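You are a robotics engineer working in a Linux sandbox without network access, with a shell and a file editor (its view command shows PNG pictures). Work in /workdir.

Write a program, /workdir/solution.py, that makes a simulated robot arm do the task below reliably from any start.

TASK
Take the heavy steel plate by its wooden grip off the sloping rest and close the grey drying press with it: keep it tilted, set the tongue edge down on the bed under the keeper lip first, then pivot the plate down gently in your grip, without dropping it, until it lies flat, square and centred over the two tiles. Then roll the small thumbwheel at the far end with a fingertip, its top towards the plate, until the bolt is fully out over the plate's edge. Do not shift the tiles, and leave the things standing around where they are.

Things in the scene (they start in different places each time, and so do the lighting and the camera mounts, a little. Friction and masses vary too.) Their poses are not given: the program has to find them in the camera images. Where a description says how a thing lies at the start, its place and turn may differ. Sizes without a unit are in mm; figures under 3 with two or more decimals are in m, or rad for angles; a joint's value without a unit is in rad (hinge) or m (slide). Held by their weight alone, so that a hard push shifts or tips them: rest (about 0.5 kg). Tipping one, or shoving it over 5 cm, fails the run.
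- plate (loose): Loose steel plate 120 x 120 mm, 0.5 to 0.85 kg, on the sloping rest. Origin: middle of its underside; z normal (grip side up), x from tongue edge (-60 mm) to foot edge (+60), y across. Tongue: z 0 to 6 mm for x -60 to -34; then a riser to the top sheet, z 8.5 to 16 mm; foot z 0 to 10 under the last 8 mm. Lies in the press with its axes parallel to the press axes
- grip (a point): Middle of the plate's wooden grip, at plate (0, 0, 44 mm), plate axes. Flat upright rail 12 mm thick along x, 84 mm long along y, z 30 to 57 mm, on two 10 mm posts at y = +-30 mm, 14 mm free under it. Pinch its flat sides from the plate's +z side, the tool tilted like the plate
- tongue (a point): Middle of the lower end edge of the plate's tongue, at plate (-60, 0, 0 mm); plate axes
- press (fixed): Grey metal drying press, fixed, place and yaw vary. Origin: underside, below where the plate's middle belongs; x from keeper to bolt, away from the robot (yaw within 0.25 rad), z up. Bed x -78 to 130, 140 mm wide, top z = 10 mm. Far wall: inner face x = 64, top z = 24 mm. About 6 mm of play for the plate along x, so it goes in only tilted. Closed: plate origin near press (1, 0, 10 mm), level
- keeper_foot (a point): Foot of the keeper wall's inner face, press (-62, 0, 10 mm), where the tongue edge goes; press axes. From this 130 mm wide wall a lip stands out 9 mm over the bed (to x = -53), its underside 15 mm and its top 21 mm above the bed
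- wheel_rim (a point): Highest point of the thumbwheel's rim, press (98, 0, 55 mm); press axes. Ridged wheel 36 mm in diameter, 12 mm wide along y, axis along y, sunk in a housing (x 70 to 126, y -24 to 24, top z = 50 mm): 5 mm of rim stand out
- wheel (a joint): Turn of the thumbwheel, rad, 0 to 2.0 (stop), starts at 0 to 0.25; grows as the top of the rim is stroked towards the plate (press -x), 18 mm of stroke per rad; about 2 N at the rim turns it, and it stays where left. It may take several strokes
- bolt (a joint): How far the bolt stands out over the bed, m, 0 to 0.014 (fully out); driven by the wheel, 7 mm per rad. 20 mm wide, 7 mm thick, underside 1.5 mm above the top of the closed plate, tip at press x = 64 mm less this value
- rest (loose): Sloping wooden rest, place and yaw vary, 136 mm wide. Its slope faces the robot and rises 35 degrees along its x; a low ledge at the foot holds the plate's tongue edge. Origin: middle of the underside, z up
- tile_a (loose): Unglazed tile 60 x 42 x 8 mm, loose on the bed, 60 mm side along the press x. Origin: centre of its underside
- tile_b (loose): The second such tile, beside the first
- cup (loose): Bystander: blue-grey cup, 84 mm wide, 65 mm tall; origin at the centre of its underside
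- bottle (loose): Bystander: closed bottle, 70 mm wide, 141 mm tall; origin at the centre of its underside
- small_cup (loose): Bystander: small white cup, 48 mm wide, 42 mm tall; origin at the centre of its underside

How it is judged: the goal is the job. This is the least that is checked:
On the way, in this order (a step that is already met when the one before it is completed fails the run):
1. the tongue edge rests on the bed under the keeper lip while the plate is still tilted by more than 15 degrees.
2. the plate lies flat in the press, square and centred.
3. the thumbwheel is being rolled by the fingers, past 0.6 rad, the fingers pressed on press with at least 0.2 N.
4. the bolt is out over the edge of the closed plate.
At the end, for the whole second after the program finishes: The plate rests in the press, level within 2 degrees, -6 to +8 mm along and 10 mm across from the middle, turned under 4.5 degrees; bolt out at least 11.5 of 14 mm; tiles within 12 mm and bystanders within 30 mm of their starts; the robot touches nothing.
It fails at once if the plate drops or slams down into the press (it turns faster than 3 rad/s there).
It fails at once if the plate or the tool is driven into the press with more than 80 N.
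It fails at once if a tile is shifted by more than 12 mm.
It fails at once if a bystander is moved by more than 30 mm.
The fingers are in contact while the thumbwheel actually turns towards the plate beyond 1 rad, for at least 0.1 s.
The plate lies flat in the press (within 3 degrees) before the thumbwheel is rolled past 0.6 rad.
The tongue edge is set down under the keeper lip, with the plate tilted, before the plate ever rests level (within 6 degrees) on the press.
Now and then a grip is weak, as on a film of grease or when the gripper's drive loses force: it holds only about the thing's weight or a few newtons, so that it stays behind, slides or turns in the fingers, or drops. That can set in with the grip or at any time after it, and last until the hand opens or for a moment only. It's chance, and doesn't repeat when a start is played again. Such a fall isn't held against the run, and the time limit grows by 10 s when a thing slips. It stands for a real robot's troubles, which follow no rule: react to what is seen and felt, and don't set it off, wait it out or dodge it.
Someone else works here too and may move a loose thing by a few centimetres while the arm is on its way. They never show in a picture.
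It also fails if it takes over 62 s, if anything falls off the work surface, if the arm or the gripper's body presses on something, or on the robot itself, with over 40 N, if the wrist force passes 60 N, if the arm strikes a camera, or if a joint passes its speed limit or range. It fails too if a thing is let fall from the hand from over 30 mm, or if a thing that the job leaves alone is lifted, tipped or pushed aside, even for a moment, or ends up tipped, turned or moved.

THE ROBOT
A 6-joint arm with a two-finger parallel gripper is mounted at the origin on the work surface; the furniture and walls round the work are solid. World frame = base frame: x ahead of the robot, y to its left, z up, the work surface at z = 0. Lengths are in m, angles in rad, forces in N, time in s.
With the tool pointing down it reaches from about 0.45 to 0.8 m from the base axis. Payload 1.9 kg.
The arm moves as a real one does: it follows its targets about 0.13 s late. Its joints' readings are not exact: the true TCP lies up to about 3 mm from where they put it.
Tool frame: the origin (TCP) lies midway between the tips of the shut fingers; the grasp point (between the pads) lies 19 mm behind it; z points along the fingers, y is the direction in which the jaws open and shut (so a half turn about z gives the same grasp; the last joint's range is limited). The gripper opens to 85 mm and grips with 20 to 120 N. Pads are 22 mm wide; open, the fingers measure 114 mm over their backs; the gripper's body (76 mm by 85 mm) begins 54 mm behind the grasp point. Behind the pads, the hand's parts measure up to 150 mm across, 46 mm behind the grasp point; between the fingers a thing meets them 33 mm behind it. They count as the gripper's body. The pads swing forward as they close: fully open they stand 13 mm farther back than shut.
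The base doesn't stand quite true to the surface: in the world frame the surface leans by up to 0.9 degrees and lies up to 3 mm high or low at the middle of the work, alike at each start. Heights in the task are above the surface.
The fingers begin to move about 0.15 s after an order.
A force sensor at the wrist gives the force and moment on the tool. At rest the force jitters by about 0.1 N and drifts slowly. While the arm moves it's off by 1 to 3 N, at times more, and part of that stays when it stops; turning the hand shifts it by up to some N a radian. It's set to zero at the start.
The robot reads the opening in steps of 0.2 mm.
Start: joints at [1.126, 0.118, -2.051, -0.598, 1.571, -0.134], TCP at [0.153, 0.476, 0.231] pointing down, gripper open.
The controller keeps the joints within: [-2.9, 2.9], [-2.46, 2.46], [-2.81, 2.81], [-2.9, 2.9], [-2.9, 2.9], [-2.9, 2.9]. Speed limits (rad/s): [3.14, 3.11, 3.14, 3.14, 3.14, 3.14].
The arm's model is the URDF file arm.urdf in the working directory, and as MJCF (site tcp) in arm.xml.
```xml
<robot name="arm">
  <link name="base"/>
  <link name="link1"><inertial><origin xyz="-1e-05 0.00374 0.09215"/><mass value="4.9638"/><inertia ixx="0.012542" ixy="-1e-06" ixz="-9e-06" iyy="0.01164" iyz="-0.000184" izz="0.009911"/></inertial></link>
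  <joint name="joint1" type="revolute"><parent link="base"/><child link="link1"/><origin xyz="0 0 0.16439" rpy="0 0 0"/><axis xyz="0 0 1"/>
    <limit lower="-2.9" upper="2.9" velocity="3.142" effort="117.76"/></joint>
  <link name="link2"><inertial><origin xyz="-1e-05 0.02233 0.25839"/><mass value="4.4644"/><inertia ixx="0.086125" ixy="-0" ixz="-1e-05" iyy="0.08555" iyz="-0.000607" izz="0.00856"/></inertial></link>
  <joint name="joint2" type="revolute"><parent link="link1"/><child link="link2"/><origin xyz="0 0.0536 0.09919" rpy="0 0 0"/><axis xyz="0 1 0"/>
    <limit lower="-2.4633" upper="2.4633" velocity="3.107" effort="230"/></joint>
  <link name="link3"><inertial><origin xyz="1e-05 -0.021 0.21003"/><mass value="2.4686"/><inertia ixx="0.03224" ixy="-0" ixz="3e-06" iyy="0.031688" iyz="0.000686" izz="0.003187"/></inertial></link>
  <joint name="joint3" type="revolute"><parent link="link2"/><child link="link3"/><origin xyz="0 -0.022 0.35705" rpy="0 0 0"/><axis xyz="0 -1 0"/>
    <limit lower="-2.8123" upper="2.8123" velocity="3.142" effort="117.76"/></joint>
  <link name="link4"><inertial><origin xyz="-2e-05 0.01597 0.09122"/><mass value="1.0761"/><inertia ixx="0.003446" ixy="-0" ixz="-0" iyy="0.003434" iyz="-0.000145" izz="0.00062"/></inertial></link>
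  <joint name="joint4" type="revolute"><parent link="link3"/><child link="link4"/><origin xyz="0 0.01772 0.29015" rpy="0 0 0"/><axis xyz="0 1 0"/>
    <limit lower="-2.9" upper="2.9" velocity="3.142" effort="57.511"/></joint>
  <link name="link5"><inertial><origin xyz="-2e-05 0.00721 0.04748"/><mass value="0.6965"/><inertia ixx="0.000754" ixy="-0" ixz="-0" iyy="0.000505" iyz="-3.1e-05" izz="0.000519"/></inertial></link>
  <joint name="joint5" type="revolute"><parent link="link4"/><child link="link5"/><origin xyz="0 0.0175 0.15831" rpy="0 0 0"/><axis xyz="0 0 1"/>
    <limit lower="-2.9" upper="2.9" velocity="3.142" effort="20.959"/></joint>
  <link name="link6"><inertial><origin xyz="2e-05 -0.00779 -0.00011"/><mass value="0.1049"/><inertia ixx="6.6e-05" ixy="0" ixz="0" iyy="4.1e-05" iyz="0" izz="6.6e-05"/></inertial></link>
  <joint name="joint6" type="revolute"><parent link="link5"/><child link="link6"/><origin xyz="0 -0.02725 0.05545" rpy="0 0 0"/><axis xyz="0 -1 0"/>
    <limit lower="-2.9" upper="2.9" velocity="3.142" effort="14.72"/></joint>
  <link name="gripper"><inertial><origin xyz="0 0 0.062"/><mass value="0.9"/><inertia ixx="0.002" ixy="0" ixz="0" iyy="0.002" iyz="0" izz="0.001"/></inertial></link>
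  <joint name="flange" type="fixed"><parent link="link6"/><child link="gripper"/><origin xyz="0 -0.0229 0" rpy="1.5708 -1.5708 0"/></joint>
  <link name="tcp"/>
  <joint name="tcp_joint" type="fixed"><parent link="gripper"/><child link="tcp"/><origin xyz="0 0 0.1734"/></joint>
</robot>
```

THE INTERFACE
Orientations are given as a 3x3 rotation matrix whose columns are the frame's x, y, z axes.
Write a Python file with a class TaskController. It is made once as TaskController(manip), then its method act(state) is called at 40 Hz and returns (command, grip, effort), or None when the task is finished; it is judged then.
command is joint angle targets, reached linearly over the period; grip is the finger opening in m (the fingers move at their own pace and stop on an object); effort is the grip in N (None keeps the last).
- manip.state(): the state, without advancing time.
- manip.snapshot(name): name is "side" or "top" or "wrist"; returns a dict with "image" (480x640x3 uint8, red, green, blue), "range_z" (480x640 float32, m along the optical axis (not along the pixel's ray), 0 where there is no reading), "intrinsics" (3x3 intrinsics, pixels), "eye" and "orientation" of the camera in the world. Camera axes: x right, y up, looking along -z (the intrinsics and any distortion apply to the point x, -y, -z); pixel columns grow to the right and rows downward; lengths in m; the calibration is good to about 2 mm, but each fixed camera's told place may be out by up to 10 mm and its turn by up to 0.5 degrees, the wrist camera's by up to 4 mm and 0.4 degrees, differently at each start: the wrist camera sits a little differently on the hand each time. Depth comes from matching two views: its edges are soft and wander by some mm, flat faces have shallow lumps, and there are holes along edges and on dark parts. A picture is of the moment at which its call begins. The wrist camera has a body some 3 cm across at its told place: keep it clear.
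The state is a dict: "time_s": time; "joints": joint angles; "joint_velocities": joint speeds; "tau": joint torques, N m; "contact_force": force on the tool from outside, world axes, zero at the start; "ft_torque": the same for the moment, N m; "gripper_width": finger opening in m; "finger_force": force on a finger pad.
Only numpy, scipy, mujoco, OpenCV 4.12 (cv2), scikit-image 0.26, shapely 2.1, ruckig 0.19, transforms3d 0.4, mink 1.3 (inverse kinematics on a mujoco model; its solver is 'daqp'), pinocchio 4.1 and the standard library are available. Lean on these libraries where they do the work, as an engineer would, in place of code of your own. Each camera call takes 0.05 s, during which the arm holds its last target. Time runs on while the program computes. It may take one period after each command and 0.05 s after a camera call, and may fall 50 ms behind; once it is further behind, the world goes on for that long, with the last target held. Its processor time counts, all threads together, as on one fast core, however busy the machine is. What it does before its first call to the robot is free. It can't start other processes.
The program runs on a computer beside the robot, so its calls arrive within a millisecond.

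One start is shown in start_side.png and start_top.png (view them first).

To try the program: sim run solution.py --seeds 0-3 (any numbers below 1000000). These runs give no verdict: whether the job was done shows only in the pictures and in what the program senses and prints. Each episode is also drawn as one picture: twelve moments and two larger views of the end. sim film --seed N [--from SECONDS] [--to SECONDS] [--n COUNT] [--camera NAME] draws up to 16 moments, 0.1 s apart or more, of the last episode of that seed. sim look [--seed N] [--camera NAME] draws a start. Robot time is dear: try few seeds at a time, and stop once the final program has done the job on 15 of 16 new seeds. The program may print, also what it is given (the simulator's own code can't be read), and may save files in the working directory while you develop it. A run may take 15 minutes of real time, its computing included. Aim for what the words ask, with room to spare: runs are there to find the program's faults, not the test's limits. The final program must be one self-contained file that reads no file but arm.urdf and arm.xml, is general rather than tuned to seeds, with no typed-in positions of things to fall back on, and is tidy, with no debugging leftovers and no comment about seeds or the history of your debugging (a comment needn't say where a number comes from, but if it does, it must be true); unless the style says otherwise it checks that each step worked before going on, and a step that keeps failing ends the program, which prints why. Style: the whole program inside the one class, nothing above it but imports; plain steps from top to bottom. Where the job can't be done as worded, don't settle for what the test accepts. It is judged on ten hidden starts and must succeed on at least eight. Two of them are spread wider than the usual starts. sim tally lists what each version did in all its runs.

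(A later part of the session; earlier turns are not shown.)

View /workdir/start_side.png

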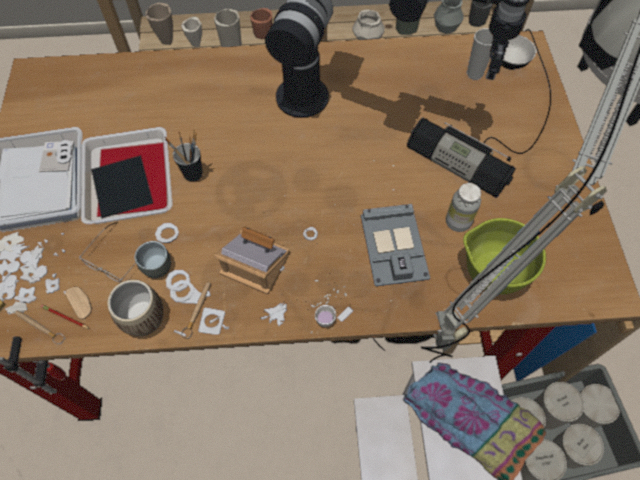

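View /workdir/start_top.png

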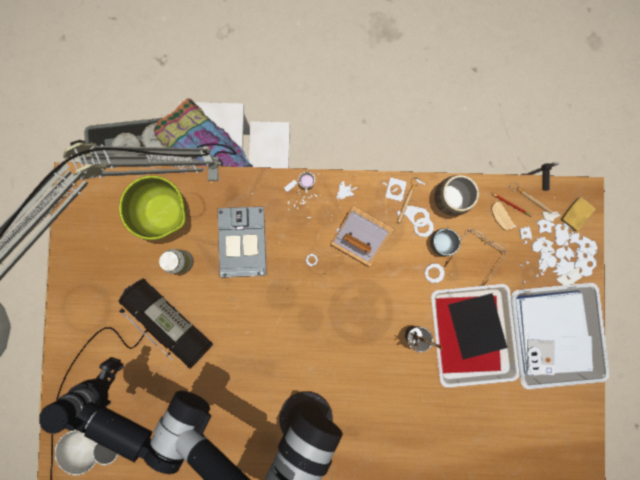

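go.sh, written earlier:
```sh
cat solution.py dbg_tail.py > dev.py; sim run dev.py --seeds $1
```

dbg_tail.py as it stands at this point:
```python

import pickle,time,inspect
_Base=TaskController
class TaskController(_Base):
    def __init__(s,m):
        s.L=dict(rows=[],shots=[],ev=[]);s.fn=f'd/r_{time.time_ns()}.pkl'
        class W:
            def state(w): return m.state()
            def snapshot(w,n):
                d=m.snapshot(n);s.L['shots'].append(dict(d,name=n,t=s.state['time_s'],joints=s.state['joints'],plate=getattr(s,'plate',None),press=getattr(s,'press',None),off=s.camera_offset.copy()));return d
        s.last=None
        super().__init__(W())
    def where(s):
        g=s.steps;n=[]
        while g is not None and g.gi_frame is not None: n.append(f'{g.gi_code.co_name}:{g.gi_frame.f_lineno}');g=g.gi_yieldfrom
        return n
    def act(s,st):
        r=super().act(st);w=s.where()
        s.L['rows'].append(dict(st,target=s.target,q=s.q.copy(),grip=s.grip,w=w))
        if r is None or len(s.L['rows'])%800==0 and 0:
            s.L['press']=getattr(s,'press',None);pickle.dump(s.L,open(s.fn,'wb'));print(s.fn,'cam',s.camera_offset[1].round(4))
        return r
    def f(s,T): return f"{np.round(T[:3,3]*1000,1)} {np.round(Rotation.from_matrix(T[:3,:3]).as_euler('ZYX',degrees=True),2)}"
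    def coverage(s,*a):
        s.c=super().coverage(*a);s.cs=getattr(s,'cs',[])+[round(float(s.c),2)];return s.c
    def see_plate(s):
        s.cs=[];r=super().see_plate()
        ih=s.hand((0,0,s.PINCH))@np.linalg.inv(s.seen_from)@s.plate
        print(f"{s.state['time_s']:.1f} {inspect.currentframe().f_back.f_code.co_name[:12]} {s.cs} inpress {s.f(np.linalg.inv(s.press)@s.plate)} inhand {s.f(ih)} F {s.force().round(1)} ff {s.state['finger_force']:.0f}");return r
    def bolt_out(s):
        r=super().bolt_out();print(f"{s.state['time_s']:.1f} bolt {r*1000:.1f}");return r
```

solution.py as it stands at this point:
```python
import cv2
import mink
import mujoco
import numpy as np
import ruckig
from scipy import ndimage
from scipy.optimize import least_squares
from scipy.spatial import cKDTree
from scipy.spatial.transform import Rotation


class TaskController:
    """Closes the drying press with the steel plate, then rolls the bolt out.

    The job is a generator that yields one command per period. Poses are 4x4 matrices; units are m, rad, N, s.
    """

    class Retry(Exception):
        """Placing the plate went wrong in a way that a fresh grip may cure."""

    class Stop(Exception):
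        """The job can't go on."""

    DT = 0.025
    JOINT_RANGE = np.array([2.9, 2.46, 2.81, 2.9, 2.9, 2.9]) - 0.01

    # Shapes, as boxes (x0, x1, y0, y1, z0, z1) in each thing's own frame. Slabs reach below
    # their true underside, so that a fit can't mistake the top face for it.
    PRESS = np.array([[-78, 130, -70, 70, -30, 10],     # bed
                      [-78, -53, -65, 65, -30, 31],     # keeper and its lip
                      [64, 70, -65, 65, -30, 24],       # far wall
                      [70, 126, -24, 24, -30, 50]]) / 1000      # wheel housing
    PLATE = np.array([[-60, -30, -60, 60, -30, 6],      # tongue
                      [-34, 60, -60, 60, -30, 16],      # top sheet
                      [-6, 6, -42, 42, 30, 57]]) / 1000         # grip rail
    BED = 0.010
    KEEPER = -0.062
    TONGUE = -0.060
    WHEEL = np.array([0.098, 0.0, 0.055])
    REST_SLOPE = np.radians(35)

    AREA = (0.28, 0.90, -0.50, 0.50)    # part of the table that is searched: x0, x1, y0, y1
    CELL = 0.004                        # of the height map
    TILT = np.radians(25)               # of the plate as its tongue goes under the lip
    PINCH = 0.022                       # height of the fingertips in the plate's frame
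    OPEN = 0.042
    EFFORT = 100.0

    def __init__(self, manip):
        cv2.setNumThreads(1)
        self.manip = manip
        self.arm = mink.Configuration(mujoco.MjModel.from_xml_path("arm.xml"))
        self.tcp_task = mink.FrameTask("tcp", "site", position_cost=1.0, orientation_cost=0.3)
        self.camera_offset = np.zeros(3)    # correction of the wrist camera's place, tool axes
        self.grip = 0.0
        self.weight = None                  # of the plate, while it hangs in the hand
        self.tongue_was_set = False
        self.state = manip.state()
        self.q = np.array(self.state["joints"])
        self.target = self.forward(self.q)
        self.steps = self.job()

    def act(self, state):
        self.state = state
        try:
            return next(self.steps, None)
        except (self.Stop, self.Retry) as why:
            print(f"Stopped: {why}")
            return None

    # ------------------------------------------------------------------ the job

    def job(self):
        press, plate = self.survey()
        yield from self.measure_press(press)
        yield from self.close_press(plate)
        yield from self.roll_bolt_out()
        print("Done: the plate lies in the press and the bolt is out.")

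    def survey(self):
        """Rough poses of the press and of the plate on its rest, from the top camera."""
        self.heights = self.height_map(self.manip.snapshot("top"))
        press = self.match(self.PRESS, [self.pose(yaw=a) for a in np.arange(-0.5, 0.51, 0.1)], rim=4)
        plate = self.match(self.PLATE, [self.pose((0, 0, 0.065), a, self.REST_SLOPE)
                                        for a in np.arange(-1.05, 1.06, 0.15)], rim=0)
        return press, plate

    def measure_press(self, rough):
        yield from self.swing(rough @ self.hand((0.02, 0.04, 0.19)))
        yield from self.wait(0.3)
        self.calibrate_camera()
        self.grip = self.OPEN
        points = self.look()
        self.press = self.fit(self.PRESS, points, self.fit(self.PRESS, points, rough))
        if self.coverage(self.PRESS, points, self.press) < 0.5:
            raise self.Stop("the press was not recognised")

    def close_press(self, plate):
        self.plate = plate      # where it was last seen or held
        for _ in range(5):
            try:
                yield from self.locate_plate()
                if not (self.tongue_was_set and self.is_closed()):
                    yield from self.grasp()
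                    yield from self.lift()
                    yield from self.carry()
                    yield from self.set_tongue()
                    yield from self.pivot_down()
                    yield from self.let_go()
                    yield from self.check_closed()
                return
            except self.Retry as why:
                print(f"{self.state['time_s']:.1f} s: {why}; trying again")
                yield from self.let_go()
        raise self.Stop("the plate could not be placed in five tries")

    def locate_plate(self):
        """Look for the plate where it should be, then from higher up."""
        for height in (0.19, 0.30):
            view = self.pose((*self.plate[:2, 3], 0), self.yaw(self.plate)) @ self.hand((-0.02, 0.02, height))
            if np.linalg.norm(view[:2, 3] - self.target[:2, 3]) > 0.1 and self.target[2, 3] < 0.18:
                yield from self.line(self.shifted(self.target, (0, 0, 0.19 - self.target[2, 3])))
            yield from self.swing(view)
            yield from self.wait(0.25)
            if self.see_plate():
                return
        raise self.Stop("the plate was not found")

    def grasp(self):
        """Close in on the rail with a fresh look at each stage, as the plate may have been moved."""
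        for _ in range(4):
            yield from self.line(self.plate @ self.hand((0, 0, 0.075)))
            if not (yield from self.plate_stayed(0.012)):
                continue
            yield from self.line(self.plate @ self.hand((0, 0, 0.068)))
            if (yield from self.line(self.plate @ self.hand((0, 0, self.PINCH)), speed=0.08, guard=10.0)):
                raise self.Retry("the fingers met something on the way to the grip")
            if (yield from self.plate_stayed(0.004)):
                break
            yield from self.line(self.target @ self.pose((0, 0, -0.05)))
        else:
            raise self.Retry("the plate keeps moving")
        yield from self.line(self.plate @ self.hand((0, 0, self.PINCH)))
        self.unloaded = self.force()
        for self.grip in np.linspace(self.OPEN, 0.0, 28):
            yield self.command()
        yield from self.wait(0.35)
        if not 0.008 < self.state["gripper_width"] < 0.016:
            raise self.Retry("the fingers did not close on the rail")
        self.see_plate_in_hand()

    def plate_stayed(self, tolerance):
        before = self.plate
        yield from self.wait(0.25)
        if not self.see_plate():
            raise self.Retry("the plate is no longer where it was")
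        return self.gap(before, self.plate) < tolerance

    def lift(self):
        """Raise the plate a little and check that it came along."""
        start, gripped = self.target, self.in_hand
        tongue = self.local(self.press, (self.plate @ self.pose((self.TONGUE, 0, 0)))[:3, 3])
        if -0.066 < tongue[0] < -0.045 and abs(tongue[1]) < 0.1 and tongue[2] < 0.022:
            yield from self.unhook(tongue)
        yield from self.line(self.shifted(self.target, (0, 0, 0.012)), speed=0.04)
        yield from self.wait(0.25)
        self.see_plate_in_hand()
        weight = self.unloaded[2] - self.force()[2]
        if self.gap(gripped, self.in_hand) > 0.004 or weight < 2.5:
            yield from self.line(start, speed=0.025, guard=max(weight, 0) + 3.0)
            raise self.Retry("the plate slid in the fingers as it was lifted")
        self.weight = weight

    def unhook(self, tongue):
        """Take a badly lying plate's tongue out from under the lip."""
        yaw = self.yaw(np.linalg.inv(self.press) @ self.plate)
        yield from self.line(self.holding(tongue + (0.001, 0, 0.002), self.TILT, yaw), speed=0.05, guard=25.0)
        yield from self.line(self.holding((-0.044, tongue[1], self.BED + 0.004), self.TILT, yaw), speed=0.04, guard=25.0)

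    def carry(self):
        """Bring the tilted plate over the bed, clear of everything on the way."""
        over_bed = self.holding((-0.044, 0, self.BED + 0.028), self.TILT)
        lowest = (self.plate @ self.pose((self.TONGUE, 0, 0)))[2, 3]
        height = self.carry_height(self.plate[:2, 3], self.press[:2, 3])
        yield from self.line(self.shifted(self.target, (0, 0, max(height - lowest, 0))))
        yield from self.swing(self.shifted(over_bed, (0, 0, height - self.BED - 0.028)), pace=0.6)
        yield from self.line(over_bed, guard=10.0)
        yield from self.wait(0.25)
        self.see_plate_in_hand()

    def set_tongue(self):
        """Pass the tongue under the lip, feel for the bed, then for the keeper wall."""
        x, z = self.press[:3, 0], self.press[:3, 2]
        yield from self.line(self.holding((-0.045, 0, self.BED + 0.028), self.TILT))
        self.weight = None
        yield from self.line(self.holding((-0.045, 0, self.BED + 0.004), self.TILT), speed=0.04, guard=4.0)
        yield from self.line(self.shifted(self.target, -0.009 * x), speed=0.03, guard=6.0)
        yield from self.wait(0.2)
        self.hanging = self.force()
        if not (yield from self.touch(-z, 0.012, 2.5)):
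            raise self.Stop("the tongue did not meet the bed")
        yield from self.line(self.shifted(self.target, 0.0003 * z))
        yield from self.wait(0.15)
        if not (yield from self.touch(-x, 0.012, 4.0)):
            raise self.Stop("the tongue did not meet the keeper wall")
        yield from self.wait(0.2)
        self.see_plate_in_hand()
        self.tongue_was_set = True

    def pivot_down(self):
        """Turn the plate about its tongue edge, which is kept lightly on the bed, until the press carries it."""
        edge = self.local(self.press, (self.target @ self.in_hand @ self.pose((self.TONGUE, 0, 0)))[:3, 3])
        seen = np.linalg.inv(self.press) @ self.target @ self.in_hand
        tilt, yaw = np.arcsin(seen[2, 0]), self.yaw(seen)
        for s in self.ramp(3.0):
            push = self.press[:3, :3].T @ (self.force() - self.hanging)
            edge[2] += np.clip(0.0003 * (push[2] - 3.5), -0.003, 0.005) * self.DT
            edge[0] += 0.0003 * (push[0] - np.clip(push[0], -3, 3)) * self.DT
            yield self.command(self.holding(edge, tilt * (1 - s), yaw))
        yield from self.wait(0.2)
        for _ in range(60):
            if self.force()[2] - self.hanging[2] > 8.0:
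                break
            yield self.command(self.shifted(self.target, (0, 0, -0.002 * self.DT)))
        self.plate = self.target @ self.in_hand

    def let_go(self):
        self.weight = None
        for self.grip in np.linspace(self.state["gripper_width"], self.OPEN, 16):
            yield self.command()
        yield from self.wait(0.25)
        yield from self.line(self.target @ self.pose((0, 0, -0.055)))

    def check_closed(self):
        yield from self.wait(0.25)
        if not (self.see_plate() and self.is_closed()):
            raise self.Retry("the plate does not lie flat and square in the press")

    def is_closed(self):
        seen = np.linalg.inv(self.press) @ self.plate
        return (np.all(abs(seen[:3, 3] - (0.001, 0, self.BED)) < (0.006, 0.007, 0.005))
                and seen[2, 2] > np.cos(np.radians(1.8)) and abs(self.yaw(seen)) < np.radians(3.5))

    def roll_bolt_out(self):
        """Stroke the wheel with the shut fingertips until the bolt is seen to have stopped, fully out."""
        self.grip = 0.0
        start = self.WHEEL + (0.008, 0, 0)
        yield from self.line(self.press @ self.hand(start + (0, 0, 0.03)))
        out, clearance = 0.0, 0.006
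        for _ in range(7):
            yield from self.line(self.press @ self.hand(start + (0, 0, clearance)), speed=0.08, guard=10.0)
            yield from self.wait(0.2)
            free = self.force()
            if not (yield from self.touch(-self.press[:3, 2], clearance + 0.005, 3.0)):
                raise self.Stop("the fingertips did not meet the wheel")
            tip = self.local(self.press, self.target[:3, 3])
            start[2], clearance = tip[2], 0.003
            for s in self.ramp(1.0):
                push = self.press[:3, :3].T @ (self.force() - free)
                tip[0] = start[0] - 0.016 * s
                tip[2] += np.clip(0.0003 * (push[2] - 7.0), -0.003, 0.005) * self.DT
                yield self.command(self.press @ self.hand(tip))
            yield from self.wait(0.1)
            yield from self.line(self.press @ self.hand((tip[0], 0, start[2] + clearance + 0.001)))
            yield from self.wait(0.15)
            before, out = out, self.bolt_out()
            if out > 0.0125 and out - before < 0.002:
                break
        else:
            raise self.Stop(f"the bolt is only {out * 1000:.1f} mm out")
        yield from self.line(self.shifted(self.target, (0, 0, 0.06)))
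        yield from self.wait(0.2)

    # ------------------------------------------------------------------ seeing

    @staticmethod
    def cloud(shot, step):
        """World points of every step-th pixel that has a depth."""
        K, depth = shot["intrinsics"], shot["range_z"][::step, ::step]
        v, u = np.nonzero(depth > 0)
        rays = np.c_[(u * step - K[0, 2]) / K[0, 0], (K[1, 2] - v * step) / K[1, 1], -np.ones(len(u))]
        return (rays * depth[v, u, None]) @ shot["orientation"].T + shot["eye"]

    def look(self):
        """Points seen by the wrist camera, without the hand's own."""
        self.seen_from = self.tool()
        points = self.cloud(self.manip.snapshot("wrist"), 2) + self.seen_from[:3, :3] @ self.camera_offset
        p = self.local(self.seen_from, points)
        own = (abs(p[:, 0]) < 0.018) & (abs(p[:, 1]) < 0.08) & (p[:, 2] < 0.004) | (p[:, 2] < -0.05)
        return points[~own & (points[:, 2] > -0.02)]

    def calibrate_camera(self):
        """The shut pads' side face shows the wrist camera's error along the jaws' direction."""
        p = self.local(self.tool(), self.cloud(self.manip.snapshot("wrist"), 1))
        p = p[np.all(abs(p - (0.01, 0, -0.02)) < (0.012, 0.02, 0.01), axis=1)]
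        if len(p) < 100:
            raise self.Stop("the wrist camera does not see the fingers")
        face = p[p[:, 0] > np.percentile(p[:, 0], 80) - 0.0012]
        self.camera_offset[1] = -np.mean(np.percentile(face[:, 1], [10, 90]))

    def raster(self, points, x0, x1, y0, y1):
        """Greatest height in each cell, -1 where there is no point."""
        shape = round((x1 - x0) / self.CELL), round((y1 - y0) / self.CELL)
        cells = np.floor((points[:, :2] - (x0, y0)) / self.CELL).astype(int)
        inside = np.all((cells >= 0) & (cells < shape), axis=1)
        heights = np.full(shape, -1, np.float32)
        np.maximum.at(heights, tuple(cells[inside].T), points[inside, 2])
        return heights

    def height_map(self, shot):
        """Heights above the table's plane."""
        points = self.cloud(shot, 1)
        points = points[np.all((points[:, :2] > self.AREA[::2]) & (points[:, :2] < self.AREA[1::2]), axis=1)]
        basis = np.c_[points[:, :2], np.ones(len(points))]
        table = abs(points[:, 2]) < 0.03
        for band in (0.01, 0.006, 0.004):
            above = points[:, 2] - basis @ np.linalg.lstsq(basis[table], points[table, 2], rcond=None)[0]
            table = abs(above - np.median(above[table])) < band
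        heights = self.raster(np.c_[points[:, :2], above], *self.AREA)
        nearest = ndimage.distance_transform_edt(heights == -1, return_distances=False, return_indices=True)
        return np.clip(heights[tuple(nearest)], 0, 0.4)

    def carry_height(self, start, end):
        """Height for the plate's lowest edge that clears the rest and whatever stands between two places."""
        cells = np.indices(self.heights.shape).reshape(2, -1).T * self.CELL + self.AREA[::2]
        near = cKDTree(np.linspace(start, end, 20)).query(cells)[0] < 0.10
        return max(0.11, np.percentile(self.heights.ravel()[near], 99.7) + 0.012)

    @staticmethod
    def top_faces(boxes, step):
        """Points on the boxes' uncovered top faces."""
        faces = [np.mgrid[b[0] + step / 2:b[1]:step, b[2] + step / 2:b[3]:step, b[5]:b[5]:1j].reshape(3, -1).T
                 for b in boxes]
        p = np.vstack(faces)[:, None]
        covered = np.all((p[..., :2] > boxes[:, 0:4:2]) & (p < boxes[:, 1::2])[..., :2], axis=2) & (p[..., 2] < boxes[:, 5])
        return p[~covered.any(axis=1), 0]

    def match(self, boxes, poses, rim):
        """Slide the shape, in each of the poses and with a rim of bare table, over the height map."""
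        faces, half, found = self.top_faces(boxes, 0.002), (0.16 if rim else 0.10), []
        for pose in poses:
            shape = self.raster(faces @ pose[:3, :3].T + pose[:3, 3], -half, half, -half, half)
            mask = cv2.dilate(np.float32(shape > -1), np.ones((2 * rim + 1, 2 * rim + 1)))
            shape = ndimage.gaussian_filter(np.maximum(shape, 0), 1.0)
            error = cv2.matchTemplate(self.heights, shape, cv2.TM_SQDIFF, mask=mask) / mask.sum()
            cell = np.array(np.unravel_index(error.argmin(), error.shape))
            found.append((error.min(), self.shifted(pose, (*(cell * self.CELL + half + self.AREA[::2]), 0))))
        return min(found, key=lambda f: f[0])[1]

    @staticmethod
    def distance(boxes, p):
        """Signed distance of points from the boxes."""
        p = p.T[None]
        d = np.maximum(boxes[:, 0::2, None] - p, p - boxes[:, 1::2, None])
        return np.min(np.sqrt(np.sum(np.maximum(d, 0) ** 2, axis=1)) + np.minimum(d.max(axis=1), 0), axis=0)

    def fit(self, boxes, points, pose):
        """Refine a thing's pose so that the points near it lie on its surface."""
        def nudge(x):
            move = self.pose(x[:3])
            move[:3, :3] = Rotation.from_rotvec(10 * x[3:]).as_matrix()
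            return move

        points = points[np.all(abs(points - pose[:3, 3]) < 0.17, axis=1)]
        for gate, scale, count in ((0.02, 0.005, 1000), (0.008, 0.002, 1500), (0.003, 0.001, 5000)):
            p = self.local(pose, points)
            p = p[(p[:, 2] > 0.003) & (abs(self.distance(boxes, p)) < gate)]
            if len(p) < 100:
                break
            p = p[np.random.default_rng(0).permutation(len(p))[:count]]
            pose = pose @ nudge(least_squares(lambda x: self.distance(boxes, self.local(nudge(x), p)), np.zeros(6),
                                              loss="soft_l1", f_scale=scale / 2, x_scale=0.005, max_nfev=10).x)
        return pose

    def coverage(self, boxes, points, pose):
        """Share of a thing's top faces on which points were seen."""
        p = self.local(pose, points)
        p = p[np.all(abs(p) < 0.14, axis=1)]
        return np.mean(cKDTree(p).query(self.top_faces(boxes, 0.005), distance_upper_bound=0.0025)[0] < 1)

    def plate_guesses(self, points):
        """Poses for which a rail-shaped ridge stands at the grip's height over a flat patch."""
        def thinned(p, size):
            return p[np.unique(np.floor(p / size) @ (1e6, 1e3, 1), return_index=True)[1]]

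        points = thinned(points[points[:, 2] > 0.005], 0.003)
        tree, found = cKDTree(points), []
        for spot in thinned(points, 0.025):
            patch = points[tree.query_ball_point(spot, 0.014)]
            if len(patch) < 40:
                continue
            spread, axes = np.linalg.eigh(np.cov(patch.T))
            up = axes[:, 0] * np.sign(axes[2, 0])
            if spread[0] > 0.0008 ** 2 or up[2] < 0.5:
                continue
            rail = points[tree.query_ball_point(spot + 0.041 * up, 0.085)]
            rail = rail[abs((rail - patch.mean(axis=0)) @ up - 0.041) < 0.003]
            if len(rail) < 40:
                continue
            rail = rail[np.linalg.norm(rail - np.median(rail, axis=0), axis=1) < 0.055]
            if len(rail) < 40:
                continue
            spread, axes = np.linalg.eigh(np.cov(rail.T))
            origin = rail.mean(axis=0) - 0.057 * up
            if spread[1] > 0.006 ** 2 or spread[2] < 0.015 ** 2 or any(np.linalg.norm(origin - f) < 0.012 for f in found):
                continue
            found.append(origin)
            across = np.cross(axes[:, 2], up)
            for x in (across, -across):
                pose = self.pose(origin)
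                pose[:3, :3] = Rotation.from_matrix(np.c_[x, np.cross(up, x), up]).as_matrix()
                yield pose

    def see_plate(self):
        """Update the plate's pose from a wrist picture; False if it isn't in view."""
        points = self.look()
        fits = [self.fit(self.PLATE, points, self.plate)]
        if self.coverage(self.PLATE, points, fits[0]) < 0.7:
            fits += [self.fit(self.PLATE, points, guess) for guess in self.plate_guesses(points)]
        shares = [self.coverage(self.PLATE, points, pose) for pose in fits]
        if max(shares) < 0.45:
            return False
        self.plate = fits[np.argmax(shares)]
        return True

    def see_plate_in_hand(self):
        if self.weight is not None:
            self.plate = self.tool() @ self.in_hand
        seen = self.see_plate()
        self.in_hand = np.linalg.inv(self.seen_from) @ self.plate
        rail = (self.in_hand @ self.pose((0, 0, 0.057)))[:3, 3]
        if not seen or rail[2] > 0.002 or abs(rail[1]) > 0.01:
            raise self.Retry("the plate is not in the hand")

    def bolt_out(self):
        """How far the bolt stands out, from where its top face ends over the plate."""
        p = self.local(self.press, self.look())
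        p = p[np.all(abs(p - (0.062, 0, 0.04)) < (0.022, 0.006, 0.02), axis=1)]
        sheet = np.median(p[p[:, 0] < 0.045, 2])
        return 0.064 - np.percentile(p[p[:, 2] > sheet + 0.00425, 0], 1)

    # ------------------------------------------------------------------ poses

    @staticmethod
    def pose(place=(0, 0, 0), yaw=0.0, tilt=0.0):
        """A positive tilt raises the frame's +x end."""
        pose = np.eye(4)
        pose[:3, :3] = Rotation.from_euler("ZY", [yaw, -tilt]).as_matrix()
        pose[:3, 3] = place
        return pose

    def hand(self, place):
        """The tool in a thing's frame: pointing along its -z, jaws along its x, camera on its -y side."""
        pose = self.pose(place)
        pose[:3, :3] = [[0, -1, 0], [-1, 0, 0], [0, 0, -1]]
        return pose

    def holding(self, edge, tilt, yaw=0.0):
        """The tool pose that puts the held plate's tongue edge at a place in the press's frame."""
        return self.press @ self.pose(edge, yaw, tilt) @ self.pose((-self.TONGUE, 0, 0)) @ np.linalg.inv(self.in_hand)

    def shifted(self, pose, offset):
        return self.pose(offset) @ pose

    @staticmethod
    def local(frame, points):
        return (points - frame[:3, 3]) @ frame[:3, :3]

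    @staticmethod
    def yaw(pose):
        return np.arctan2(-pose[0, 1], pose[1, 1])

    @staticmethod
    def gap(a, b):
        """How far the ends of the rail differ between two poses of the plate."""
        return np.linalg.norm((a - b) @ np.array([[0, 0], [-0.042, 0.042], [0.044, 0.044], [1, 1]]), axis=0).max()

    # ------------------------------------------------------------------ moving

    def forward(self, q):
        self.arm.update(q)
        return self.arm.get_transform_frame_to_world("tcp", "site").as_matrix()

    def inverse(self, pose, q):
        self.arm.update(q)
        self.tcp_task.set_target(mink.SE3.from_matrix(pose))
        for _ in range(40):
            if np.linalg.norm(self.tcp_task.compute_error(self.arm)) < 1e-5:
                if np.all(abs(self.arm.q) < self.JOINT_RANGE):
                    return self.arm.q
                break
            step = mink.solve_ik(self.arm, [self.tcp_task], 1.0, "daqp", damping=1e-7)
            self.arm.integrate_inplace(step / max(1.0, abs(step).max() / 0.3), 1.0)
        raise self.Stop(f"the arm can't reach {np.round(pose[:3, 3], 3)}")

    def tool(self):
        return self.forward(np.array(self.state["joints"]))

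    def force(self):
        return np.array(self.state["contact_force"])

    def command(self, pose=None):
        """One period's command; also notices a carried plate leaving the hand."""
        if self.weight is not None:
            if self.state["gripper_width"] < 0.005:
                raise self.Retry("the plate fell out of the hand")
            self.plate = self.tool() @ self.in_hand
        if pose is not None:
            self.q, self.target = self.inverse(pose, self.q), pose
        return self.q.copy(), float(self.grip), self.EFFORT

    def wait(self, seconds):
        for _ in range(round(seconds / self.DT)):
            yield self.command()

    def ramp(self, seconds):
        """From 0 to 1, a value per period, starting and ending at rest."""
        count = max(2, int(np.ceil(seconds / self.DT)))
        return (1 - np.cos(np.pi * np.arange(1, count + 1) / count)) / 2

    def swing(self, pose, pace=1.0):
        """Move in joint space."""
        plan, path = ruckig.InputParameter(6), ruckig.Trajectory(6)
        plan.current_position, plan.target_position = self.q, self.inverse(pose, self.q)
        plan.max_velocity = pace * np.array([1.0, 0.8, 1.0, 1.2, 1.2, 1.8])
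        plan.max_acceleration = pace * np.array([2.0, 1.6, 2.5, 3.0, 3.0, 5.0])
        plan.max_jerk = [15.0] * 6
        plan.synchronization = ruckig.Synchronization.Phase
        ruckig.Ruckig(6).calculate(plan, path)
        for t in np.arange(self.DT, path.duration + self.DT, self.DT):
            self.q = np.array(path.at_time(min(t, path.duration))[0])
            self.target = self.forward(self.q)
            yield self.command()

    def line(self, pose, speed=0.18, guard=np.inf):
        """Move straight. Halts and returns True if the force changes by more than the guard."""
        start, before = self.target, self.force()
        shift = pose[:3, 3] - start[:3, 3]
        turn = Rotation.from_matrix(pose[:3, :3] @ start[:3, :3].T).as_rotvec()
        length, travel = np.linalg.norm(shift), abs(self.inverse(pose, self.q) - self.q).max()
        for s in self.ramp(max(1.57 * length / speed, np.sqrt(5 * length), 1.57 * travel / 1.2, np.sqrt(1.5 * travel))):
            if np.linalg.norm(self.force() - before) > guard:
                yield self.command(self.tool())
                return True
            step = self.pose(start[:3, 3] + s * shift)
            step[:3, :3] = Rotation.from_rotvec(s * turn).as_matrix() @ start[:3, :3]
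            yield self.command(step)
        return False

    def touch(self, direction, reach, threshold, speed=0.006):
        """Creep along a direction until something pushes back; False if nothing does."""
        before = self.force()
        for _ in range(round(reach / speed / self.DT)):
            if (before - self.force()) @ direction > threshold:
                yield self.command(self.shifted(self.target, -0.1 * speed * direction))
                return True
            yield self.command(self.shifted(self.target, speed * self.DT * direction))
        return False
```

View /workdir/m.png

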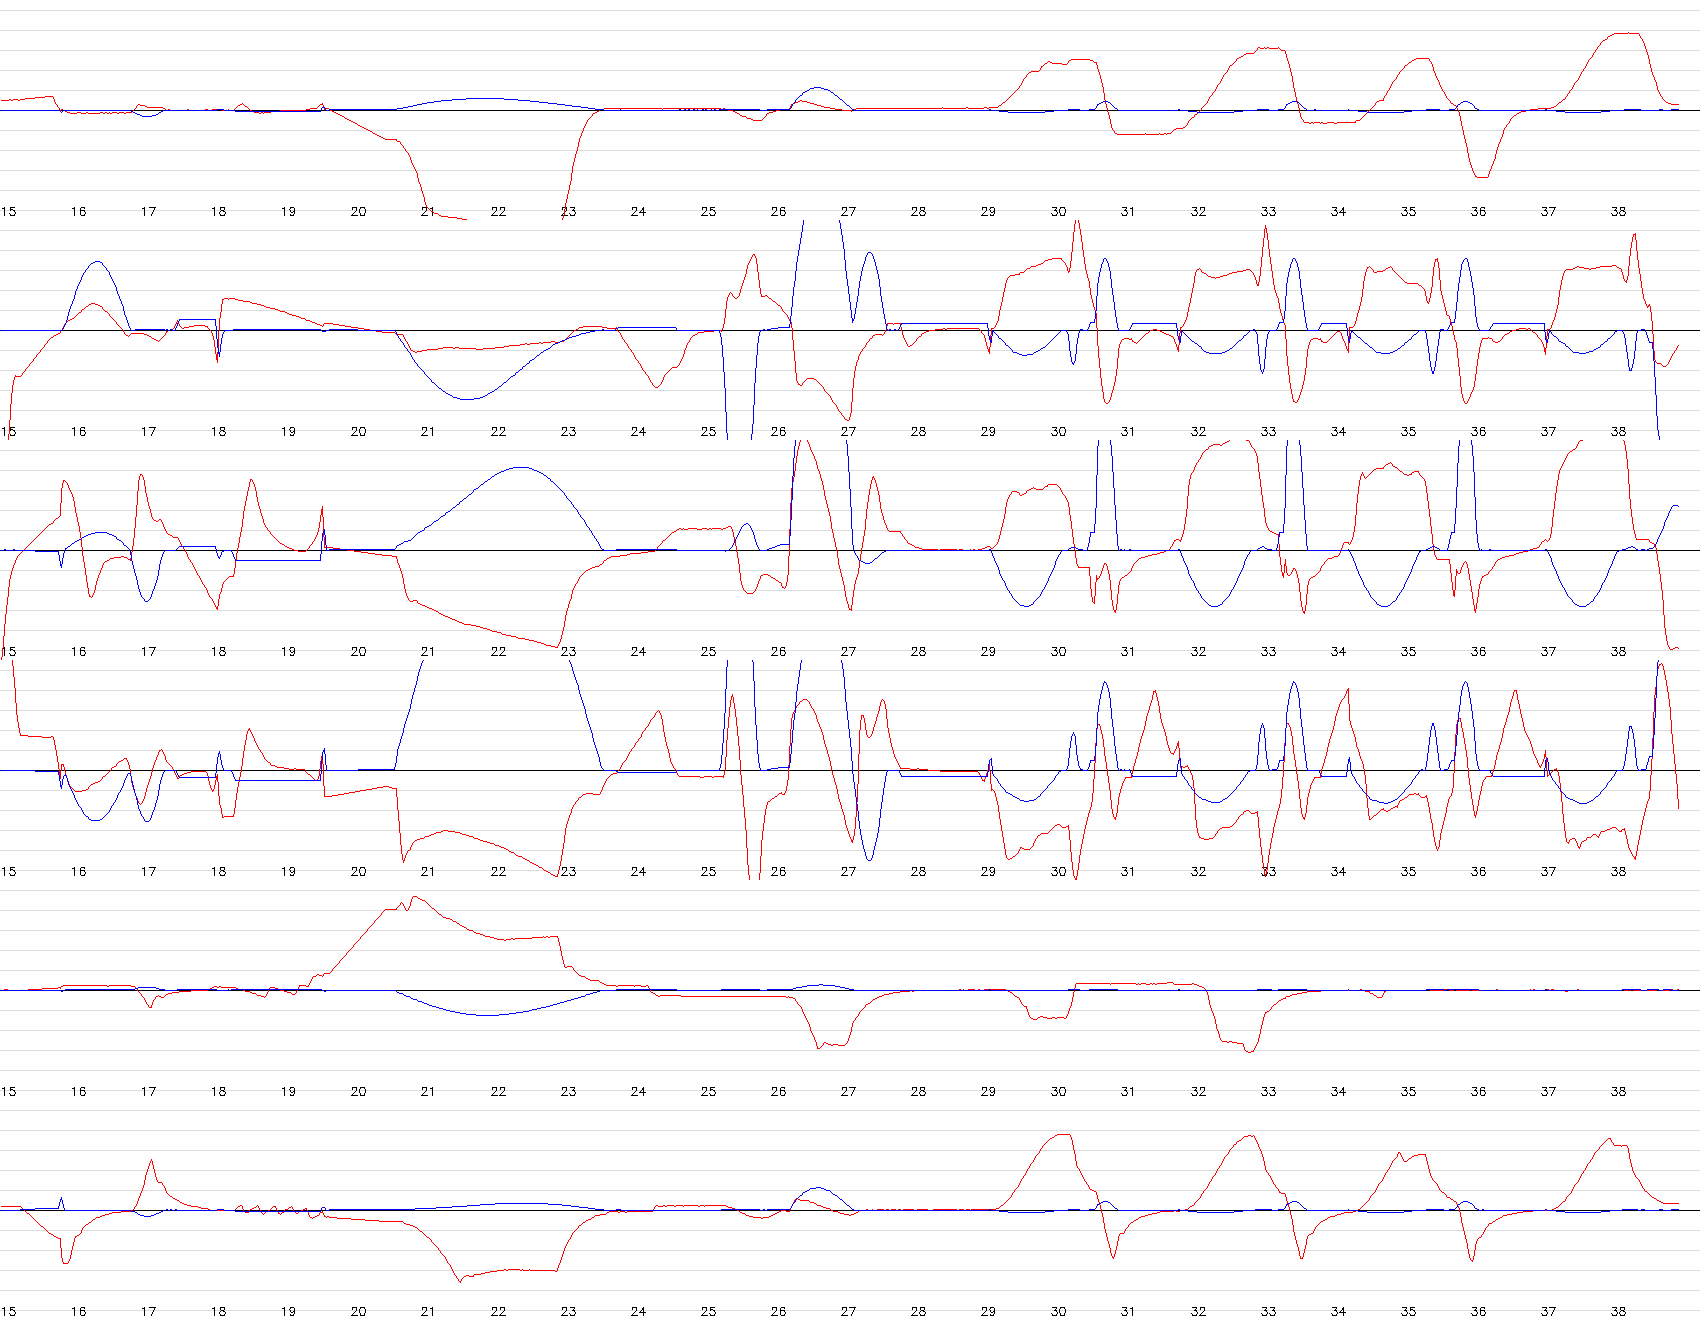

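```bash
cd /workdir; cat > ed.py <<'E'
import re
s=open('solution.py').read()
def fn(name,new):
    global s
    m=re.search(r'(    @staticmethod\n)?    def '+name+r'\(.*?\n(?=\n    (def |@|# ---)|\Z)',s,re.S);assert m,name
    s=s[:m.start()]+new.strip('\n')+'\n'+s[m.end():]
def rep(a,b):
    global s
    assert s.count(a)==1,(a,s.count(a));s=s.replace(a,b)
def save(): open('solution.py','w').write(s)
E
cat > e1.py <<'E'
from ed import *
rep('''        self.weight = None                  # of the plate, while it hangs in the hand
''','''        self.in_hand = None                 # the plate's pose in the tool's frame, while it is held
        self.weight = None                  # of the plate, while it hangs free
        self.weightless = 0.0               # for how long that weight has not been felt
''')
rep('''        self.grip = 0.0
        self.in_hand''','''        self.grip = 0.0                     # ordered opening of the fingers
        self.in_hand''')
fn('close_press','''
    def close_press(self, rough):
        self.plate = rough      # where it was last seen or held
        for _ in range(5):
            try:
                yield from self.locate_plate(rough)
                if not (self.tongue_was_set and self.is_closed()):
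                    yield from self.grasp()
                    yield from self.lift()
                    yield from self.carry()
                    yield from self.set_tongue()
                    yield from self.pivot_down()
                    yield from self.let_go()
                    yield from self.check_closed()
                return
            except self.Retry as why:
                print(f"{self.state['time_s']:.1f} s: {why}; trying again")
                yield from self.let_go()
        raise self.Stop("the plate could not be placed in five tries")
''')
fn('locate_plate','''
    def locate_plate(self, rest):
        """Look for the plate where it should be, then from higher up, then at the rest and at the press."""
        for place, height in ((self.plate, 0.18), (self.plate, 0.30), (rest, 0.26), (self.press, 0.26)):
            view = self.pose((*place[:2, 3], 0), self.yaw(place), 0.25) @ self.hand((0.02, 0.02, height))
            if np.linalg.norm(view[:2, 3] - self.target[:2, 3]) > 0.1 and self.target[2, 3] < 0.17:
                yield from self.line(self.shifted(self.target, (0, 0, 0.17 - self.target[2, 3])))
            yield from self.swing(view)
            yield from self.wait(0.25)
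            if self.see_plate():
                return
        raise self.Stop("the plate was not found")
''')
fn('grasp','''
    def grasp(self):
        """Close in on the rail with a fresh look at each stage, as the plate may have been moved."""
        for _ in range(4):
            yield from self.line(self.plate @ self.hand((0, 0, 0.075)))
            if not (yield from self.plate_stayed()):
                continue
            if (yield from self.line(self.plate @ self.hand((0, 0, self.PINCH)), speed=0.08, guard=10.0)):
                raise self.Retry("the fingers met something on the way to the grip")
            if (yield from self.plate_stayed()):
                break
            yield from self.line(self.target @ self.pose((0, 0, -0.05)))
        else:
            raise self.Retry("the plate keeps moving")
        yield from self.line(self.plate @ self.hand((0, 0, self.PINCH)))
        self.unloaded = self.force()
        for self.grip in np.linspace(self.OPEN, 0.0, 28):
            yield self.command()
        yield from self.wait(0.3)
        if not 0.008 < self.state["gripper_width"] < 0.016:
            raise self.Retry("the fingers did not close on the rail")
        self.in_hand = np.linalg.inv(self.tool()) @ self.plate
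''')
fn('plate_stayed','''
    def plate_stayed(self):
        before = self.plate
        yield from self.wait(0.25)
        if not self.see_plate():
            raise self.Retry("the plate is no longer where it was")
        return self.gap(before, self.plate) < 0.007
''')
fn('lift','''
    def lift(self):
        """Raise the plate a little and check that it came along; if not, put it back."""
        gripped = self.in_hand
        edge = self.local(self.press, self.tongue_edge())
        if np.all(abs(edge - (-0.057, 0, self.BED)) < (0.009, 0.1, 0.012)):
            yield from self.unhook(edge)
        start = self.target
        yield from self.line(self.shifted(start, (0, 0, 0.012)), speed=0.04, guard=30.0)
        yield from self.wait(0.25)
        self.see_plate_in_hand()
        weight = self.unloaded[2] - self.force()[2]
        if self.gap(gripped, self.in_hand) > 0.005 or weight < 3.0 or self.state["finger_force"] < self.EFFORT / 2:
            yield from self.line(start, speed=0.025, guard=max(weight, 0) + 3.0)
            raise self.Retry("the grip is too weak for the plate")
        self.weight = weight
''')
fn('unhook','''
    def unhook(self, edge):
        """Tilt a plate that lies badly in the press and draw its tongue out from under the lip."""
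        yaw = self.yaw(np.linalg.inv(self.press) @ self.plate)
        height = self.BED + 0.003
        yield from self.line(self.holding((max(edge[0], -0.057), edge[1], height), self.TILT, yaw), 0.05, guard=30.0)
        yield from self.line(self.holding((self.PAST_LIP, edge[1], height), self.TILT, yaw), 0.04, guard=30.0)
''')
rep("    PINCH =","    PAST_LIP = -0.045                   # press x at which the tilted tongue passes between lip and tiles\n    PINCH =")
fn('carry','''
    def carry(self):
        """Bring the tilted plate over the bed, clear of everything on the way."""
        edge = self.local(self.press, self.tongue_edge())
        if np.linalg.norm(edge[:2] - (self.PAST_LIP, 0)) > 0.025:
            height = max(edge[2], self.carry_height(self.plate[:2, 3], self.press[:2, 3]))
            yaw = self.yaw(np.linalg.inv(self.press) @ self.plate)
            yield from self.line(self.holding((*edge[:2], height), self.TILT, yaw))
            yield from self.swing(self.holding((self.PAST_LIP, 0, height), self.TILT), pace=0.6)
        yield from self.line(self.holding((self.PAST_LIP, 0, self.BED + 0.028), self.TILT), 0.14, guard=10.0)
''')
fn('set_tongue','''
    def set_tongue(self):
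        """Pass the tongue under the lip, feel for the bed, then for the keeper wall."""
        x, z = self.press[:3, 0], self.press[:3, 2]
        seat = self.KEEPER + 0.006 * np.sin(self.TILT), 0, self.BED     # the tongue's upper corner is at the wall
        for _ in range(3):
            yield from self.wait(0.25)
            self.see_plate_in_hand()
            self.weight = None
            yield from self.line(self.holding((self.PAST_LIP, 0, self.BED + 0.028), self.TILT))
            yield from self.line(self.holding((self.PAST_LIP, 0, self.BED + 0.004), self.TILT), 0.04, guard=5.0)
            yield from self.line(self.shifted(self.target, -0.010 * x), 0.03, guard=6.0)
            yield from self.wait(0.2)
            self.hanging = self.force()
            yield from self.touch(-z, 0.010, 2.5)
            yield from self.wait(0.15)
            yield from self.touch(-x, 0.010, 5.0)
            yield from self.wait(0.2)
            self.see_plate_in_hand()
            edge = self.local(self.press, self.tongue_edge())
            if np.all(abs(edge - seat) < (0.004, 0.007, 0.004)):
                self.tongue_was_set = True
                return
            print(f"{self.state['time_s']:.1f} s: the tongue is not at the keeper's foot; setting it again")
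            yield from self.line(self.shifted(self.target, (self.PAST_LIP - edge[0]) * x + 0.002 * z), 0.04, guard=20.0)
            yield from self.line(self.shifted(self.target, 0.026 * z), 0.08, guard=20.0)
        raise self.Stop("the tongue can't be set under the lip")
''')
fn('pivot_down','''
    def pivot_down(self):
        """Turn the plate about its tongue edge, which is kept lightly on the bed, until the press carries it."""
        ordered = np.linalg.inv(self.press) @ self.target @ self.in_hand
        edge = (ordered @ self.pose((self.TONGUE, 0, 0)))[:3, 3] + (0.0005, 0, 0)
        tilt, yaw = np.arcsin(ordered[2, 0]), self.yaw(ordered)
        for s in self.ramp(3.0):
            push = (self.force() - self.hanging) @ self.press[:3, :3]
            if np.linalg.norm(push) > 30.0:
                raise self.Retry("the plate caught on its way down")
            edge[0] += 0.0002 * (push[0] - np.clip(push[0], -4, 4)) * self.DT
            edge[1] -= 1.5 * self.local(self.press, self.tongue_edge())[1] * self.DT
            edge[2] += np.clip(0.0004 * (push[2] - 3.5), -0.003, 0.006) * self.DT
            yield self.command(self.holding(edge, tilt * (1 - s), yaw * (1 - s)))
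        yield from self.wait(0.15)
        yield from self.touch(-self.press[:3, 2], 0.004, 8.0 - (self.force() - self.hanging)[2], speed=0.004)
''')
fn('let_go','''
    def let_go(self):
        """Open the fingers and draw them off the rail."""
        self.in_hand = self.weight = None
        if self.grip < self.OPEN:
            for self.grip in np.linspace(self.state["gripper_width"], self.OPEN, 16):
                yield self.command()
            yield from self.wait(0.2)
        yield from self.line(self.target @ self.pose((0, 0, -np.clip(0.16 - self.target[2, 3], 0, 0.055))))
''')
fn('roll_bolt_out','''
    def roll_bolt_out(self):
        """Stroke the wheel with the shut fingertips until the bolt is seen to have stopped, fully out."""
        self.grip = 0.0
        start = self.WHEEL + (0.007, 0, 0.004)
        yield from self.line(self.press @ self.hand(start + (0, 0, 0.03)))
        out = 0.0
        for _ in range(7):
            yield from self.line(self.press @ self.hand(start), 0.08, guard=10.0)
            yield from self.wait(0.2)
            free = self.force()
            if not (yield from self.touch(-self.press[:3, 2], 0.010, 3.0)):
                raise self.Stop("the fingertips did not meet the wheel")
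            tip = self.local(self.press, self.target[:3, 3])
            start[2] = tip[2] + 0.003
            for s in self.ramp(1.0):
                push = (self.force() - free) @ self.press[:3, :3]
                tip[0] = start[0] - 0.017 * s
                tip[1] += 0.0006 * push[1] * self.DT
                tip[2] += np.clip(0.0004 * (push[2] - 7.0), -0.003, 0.006) * self.DT
                yield self.command(self.press @ self.hand(tip))
            yield from self.wait(0.1)
            yield from self.line(self.press @ self.hand((*tip[:2], start[2] + 0.001)))
            yield from self.wait(0.15)
            before, out = out, self.bolt_out()
            if out > 0.012 and out - before < 0.0015:
                break
        else:
            raise self.Stop(f"the bolt is only {out * 1000:.1f} mm out")
        yield from self.line(self.shifted(self.target, (0, 0, 0.06)))
        yield from self.wait(0.2)
''')
rep('''        self.seen_from = self.tool()
        points = self.cloud(self.manip.snapshot("wrist"), 2) + self.seen_from[:3, :3] @ self.camera_offset
        p = self.local(self.seen_from, points)
''','''        tool, shot = self.tool(), self.manip.snapshot("wrist")
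        self.eye = shot["eye"] + tool[:3, :3] @ self.camera_offset
        points = self.cloud({**shot, "eye": self.eye}, 2)
        p = self.local(tool, points)
''')
rep('''        points = self.look()
        fits = [self.fit(self.PLATE, points, self.plate)]
        if self.coverage(self.PLATE, points, fits[0]) < 0.7:''','''        points = self.look()
        points = points[self.distance(self.PRESS, self.local(self.press, points)) > 0.0025]
        fits = [self.fit(self.PLATE, points, self.plate)]
        if self.coverage(self.PLATE, points, fits[0]) < 0.6:''')
rep('''        p = p[np.all(abs(p) < 0.14, axis=1)]
''','')
fn('see_plate_in_hand','''
    def see_plate_in_hand(self):
        """Measure how the plate now sits in the fingers. If the picture fails, the last measure stands."""
        if self.see_plate():
            self.in_hand = np.linalg.inv(self.tool()) @ self.plate
        rail_top = (self.in_hand @ self.pose((0, 0, 0.057)))[:3, 3]
        if rail_top[2] > 0.002 or abs(rail_top[1]) > 0.012:
            raise self.Retry("the plate is not in the hand")
''')
fn('bolt_out','''
    def bolt_out(self):
        """How far the bolt stands out, from the step in depth at its tip."""
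        p, eye = self.local(self.press, self.look()), self.local(self.press, self.eye)
        p = p[np.all(abs(p - (0.052, 0, 0.03)) < (0.016, 0.007, 0.012), axis=1)]
        if len(p) < 30:
            raise self.Stop("the bolt is not in view")
        top = np.percentile(p[:, 2], 15) + 0.0085       # over the plate's sheet
        x = p[:, 0] + (eye[0] - p[:, 0]) * (top - p[:, 2]) / (eye[2] - p[:, 2])     # along the rays to the bolt's top
        return 0.064 - np.quantile(x, np.mean(p[:, 2] < top - 0.00425))
''')
rep('''    def shifted(self''','''    def tongue_edge(self):
        return (self.plate @ self.pose((self.TONGUE, 0, 0)))[:3, 3]

    def shifted(self''')
fn('command','''
    def command(self, pose=None):
        """One period's command: go to the pose, or stay."""
        if self.in_hand is not None:
            self.follow_plate()
        if pose is not None:
            self.q, self.target = self.inverse(pose, self.q), pose
        return self.q.copy(), float(self.grip), self.EFFORT

    def follow_plate(self):
        """Keep the held plate's pose up to date, and notice when it leaves the hand."""
        lost = self.weight is not None and self.unloaded[2] - self.force()[2] < 0.3 * self.weight
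        self.weightless = self.weightless + self.DT if lost else 0.0
        if self.state["gripper_width"] < 0.005 or self.weightless > 0.3:
            raise self.Retry("the plate fell out of the hand")
        if not lost:
            self.plate = self.tool() @ self.in_hand
''')
save()
E
python e1.py; sed -i 's/np.linalg.inv(s.seen_from)/np.linalg.inv(s.tool())/' dbg_tail.py; sh go.sh 1-3
```

```text
seed 1: ran (38.48 s, 1.41 s of it while the program computed)
  peaks (forces smoothed over 0.04 s; joint_speed as a share of its limit): {'wrist_N': 15.19, 'joint_speed': 0.57}
  printed:
    4.5 locate_plate [0.81, 0.81] inpress [ 135.1 -388.9   59.1] [-14.42 -34.96  -0.09] inhand [  -0.8  -30.8 -101.8] [ -0.73 -20.23  -0.42] F [-0.3  0.7 -0.3] ff 0
    6.6 plate_stayed [0.86, 0.86] inpress [ 134.2 -388.6   59.2] [-14.34 -34.97  -0.36] inhand [ -0.9  -0.1 -53.1] [ 0.05  0.01 -0.23] F [-0.2  0.9 -0.3] ff 0
    8.1 plate_stayed [0.73, 0.73] inpress [ 133.6 -388.6   58.7] [-13.92 -34.88  -0.59] inhand [-0.8 -0.2 -0.3] [0.35 0.09 0.01] F [-0.3  0.6  0. ] ff 0
    10.1 see_plate_in [0.65, 0.65] inpress [ 133.  -388.4   69.9] [-14.08 -34.78  -0.46] inhand [-0.6  0.3 -0. ] [-0.12  0.06  0.08] F [-0.5  0.7 -8.4] ff 97
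    14.6 see_plate_in [0.66, 0.66] inpress [ 9.4  0.1 63.9] [  0.1  -25.03  -0.  ] inhand [-0.8  0.4 -0. ] [-0.01  0.06  0.11] F [-0.6  0.9 -8.3] ff 97
    18.7 see_plate_in [0.59, 0.59, 0.35, 0.59] inpress [-6.3 -0.3 35.4] [  0.65 -25.26  -0.33] inhand [-1.   0.3 -0. ] [ 0.62 -0.11  0.1 ] F [ 6.1  0.7 -5.5] ff 98
    24.2 check_closed [0.83, 0.83] inpress [ 1.8  0.6 10. ] [-0.71  0.03  0.03] inhand [  0.8   1.5 -52.2] [-0.08 -0.15  0.18] F [-0.4  0.5  0.3] ff 0
    28.4 bolt 6.9
    31.1 bolt 12.0
    33.6 bolt 13.6
    36.4 bolt 13.2
    Done: the plate lies in the press and the bolt is out.
    d/r_1799214974491246717.pkl cam 0.0035
seed 2: ran (34.68 s, 1.16 s of it while the program computed)
  peaks (forces smoothed over 0.04 s; joint_speed as a share of its limit): {'wrist_N': 13.84, 'joint_speed': 0.37}
  printed:
    4.6 locate_plate [0.76, 0.76] inpress [-52.8 447.3  58.1] [  3.23 -34.78  -0.25] inhand [ -16.5  -25.3 -100.6] [  0.35 -19.75  -0.25] F [ 0.  -0.   0.4] ff 0
    6.2 plate_stayed [0.87, 0.87] inpress [-53.1 447.4  58. ] [  3.04 -34.82  -0.19] inhand [ -0.2   0.1 -53. ] [-0.07 -0.07 -0.04] F [ 0.1  0.1 -0.2] ff 0
    7.7 plate_stayed [0.71, 0.71] inpress [-53.  447.5  58. ] [ 2.740e+00 -3.481e+01  3.000e-02] inhand [ 0.   0.2 -0.1] [-0.25  0.02  0.04] F [-0.2  0.  -0. ] ff 0
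    9.7 see_plate_in [0.67, 0.67] inpress [-53.6 447.8  69.1] [  2.61 -34.56   0.07] inhand [-0.8  0.1 -0.2] [-0.07  0.22 -0.1 ] F [-0.3 -0.  -7.1] ff 99
    14.0 see_plate_in [0.67, 0.67] inpress [ 9.3  0.3 63.8] [ -0.27 -25.03   0.16] inhand [-0.6  0.2 -0.2] [-0.33  0.18 -0.06] F [-0.1  0.2 -7. ] ff 99
    17.8 see_plate_in [0.6, 0.6] inpress [-4.6 -0.2 36.7] [  0.28 -25.39  -0.19] inhand [-0.6  0.1 -0.2] [-0.08 -0.07 -0.12] F [ 6.4 -2.1 -8.4] ff 98
    23.3 check_closed [0.84, 0.84] inpress [ 2.5  1.1 10. ] [0.13 0.06 0.01] inhand [  0.7  -0.4 -52.8] [ 0.06 -0.12 -0.13] F [-0.2  0.   0.1] ff 0
    27.3 bolt 6.5
    29.8 bolt 12.2
    32.6 bolt 12.6
    Done: the plate lies in the press and the bolt is out.
    d/r_1799214974491250577.pkl cam 0.0004
seed 3: ran (35.32 s, 1.39 s of it while the program computed)
  peaks (forces smoothed over 0.04 s; joint_speed as a share of its limit): {'wrist_N': 14.0, 'joint_speed': 0.57}
  printed:
    4.2 locate_plate [0.75, 0.75] inpress [  30.  -364.3   59.5] [  8.01 -34.83  -0.33] inhand [-11.1  -8.3 -99. ] [  1.66 -20.23   0.52] F [-0.  -0.1 -0.2] ff 0
    5.9 plate_stayed [0.87, 0.87] inpress [  28.7 -364.4   59.4] [  7.97 -34.88  -0.42] inhand [ -2.3   0.2 -53.4] [-0.11  0.04 -0.04] F [-0.  -0.  -0.3] ff 0
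    7.3 plate_stayed [0.68, 0.68] inpress [  28.6 -364.5   59.2] [  7.74 -34.88  -0.28] inhand [-0.3 -0.1 -0.2] [-0.19  0.01  0.01] F [-0.3 -0.4 -0.3] ff 0
    9.3 see_plate_in [0.65, 0.65] inpress [  28.2 -364.6   70.4] [  7.8  -34.92  -0.34] inhand [-0.8 -0.1 -0.3] [ 0.02 -0.05  0.01] F [-0.5 -0.4 -6. ] ff 97
    13.5 see_plate_in [0.65, 0.65] inpress [ 9.  -0.1 63.1] [  0.12 -24.94  -0.04] inhand [-0.7 -0.1 -0.3] [ 0.13 -0.06  0.02] F [-0.2 -0.3 -6.2] ff 97
    17.8 see_plate_in [0.58, 0.58, 0.58, 0.34] inpress [-6.4 -0.  36.1] [ -0.13 -25.38   0.09] inhand [-0.6  0.  -0.3] [ 0.04 -0.32  0.06] F [ 6.5  0.8 -7.2] ff 97
    23.6 check_closed [0.83, 0.83] inpress [ 1.7 -0.8 10.1] [-0.37  0.03 -0.05] inhand [  1.3   0.3 -52.6] [-0.36 -0.4   0.05] F [ 0.1  0.  -0.7] ff 0
    28.0 bolt 7.4
    30.5 bolt 12.3
    33.2 bolt 13.4
    Done: the plate lies in the press and the bolt is out.
    d/r_1799214974492257228.pkl cam 0.0008
seed 1 drawn, picture: /workdir/pics/film_11_1.png
seed 2 drawn, picture: /workdir/pics/film_11_2.png
seed 3 drawn, picture: /workdir/pics/film_11_3.png
3 run
```

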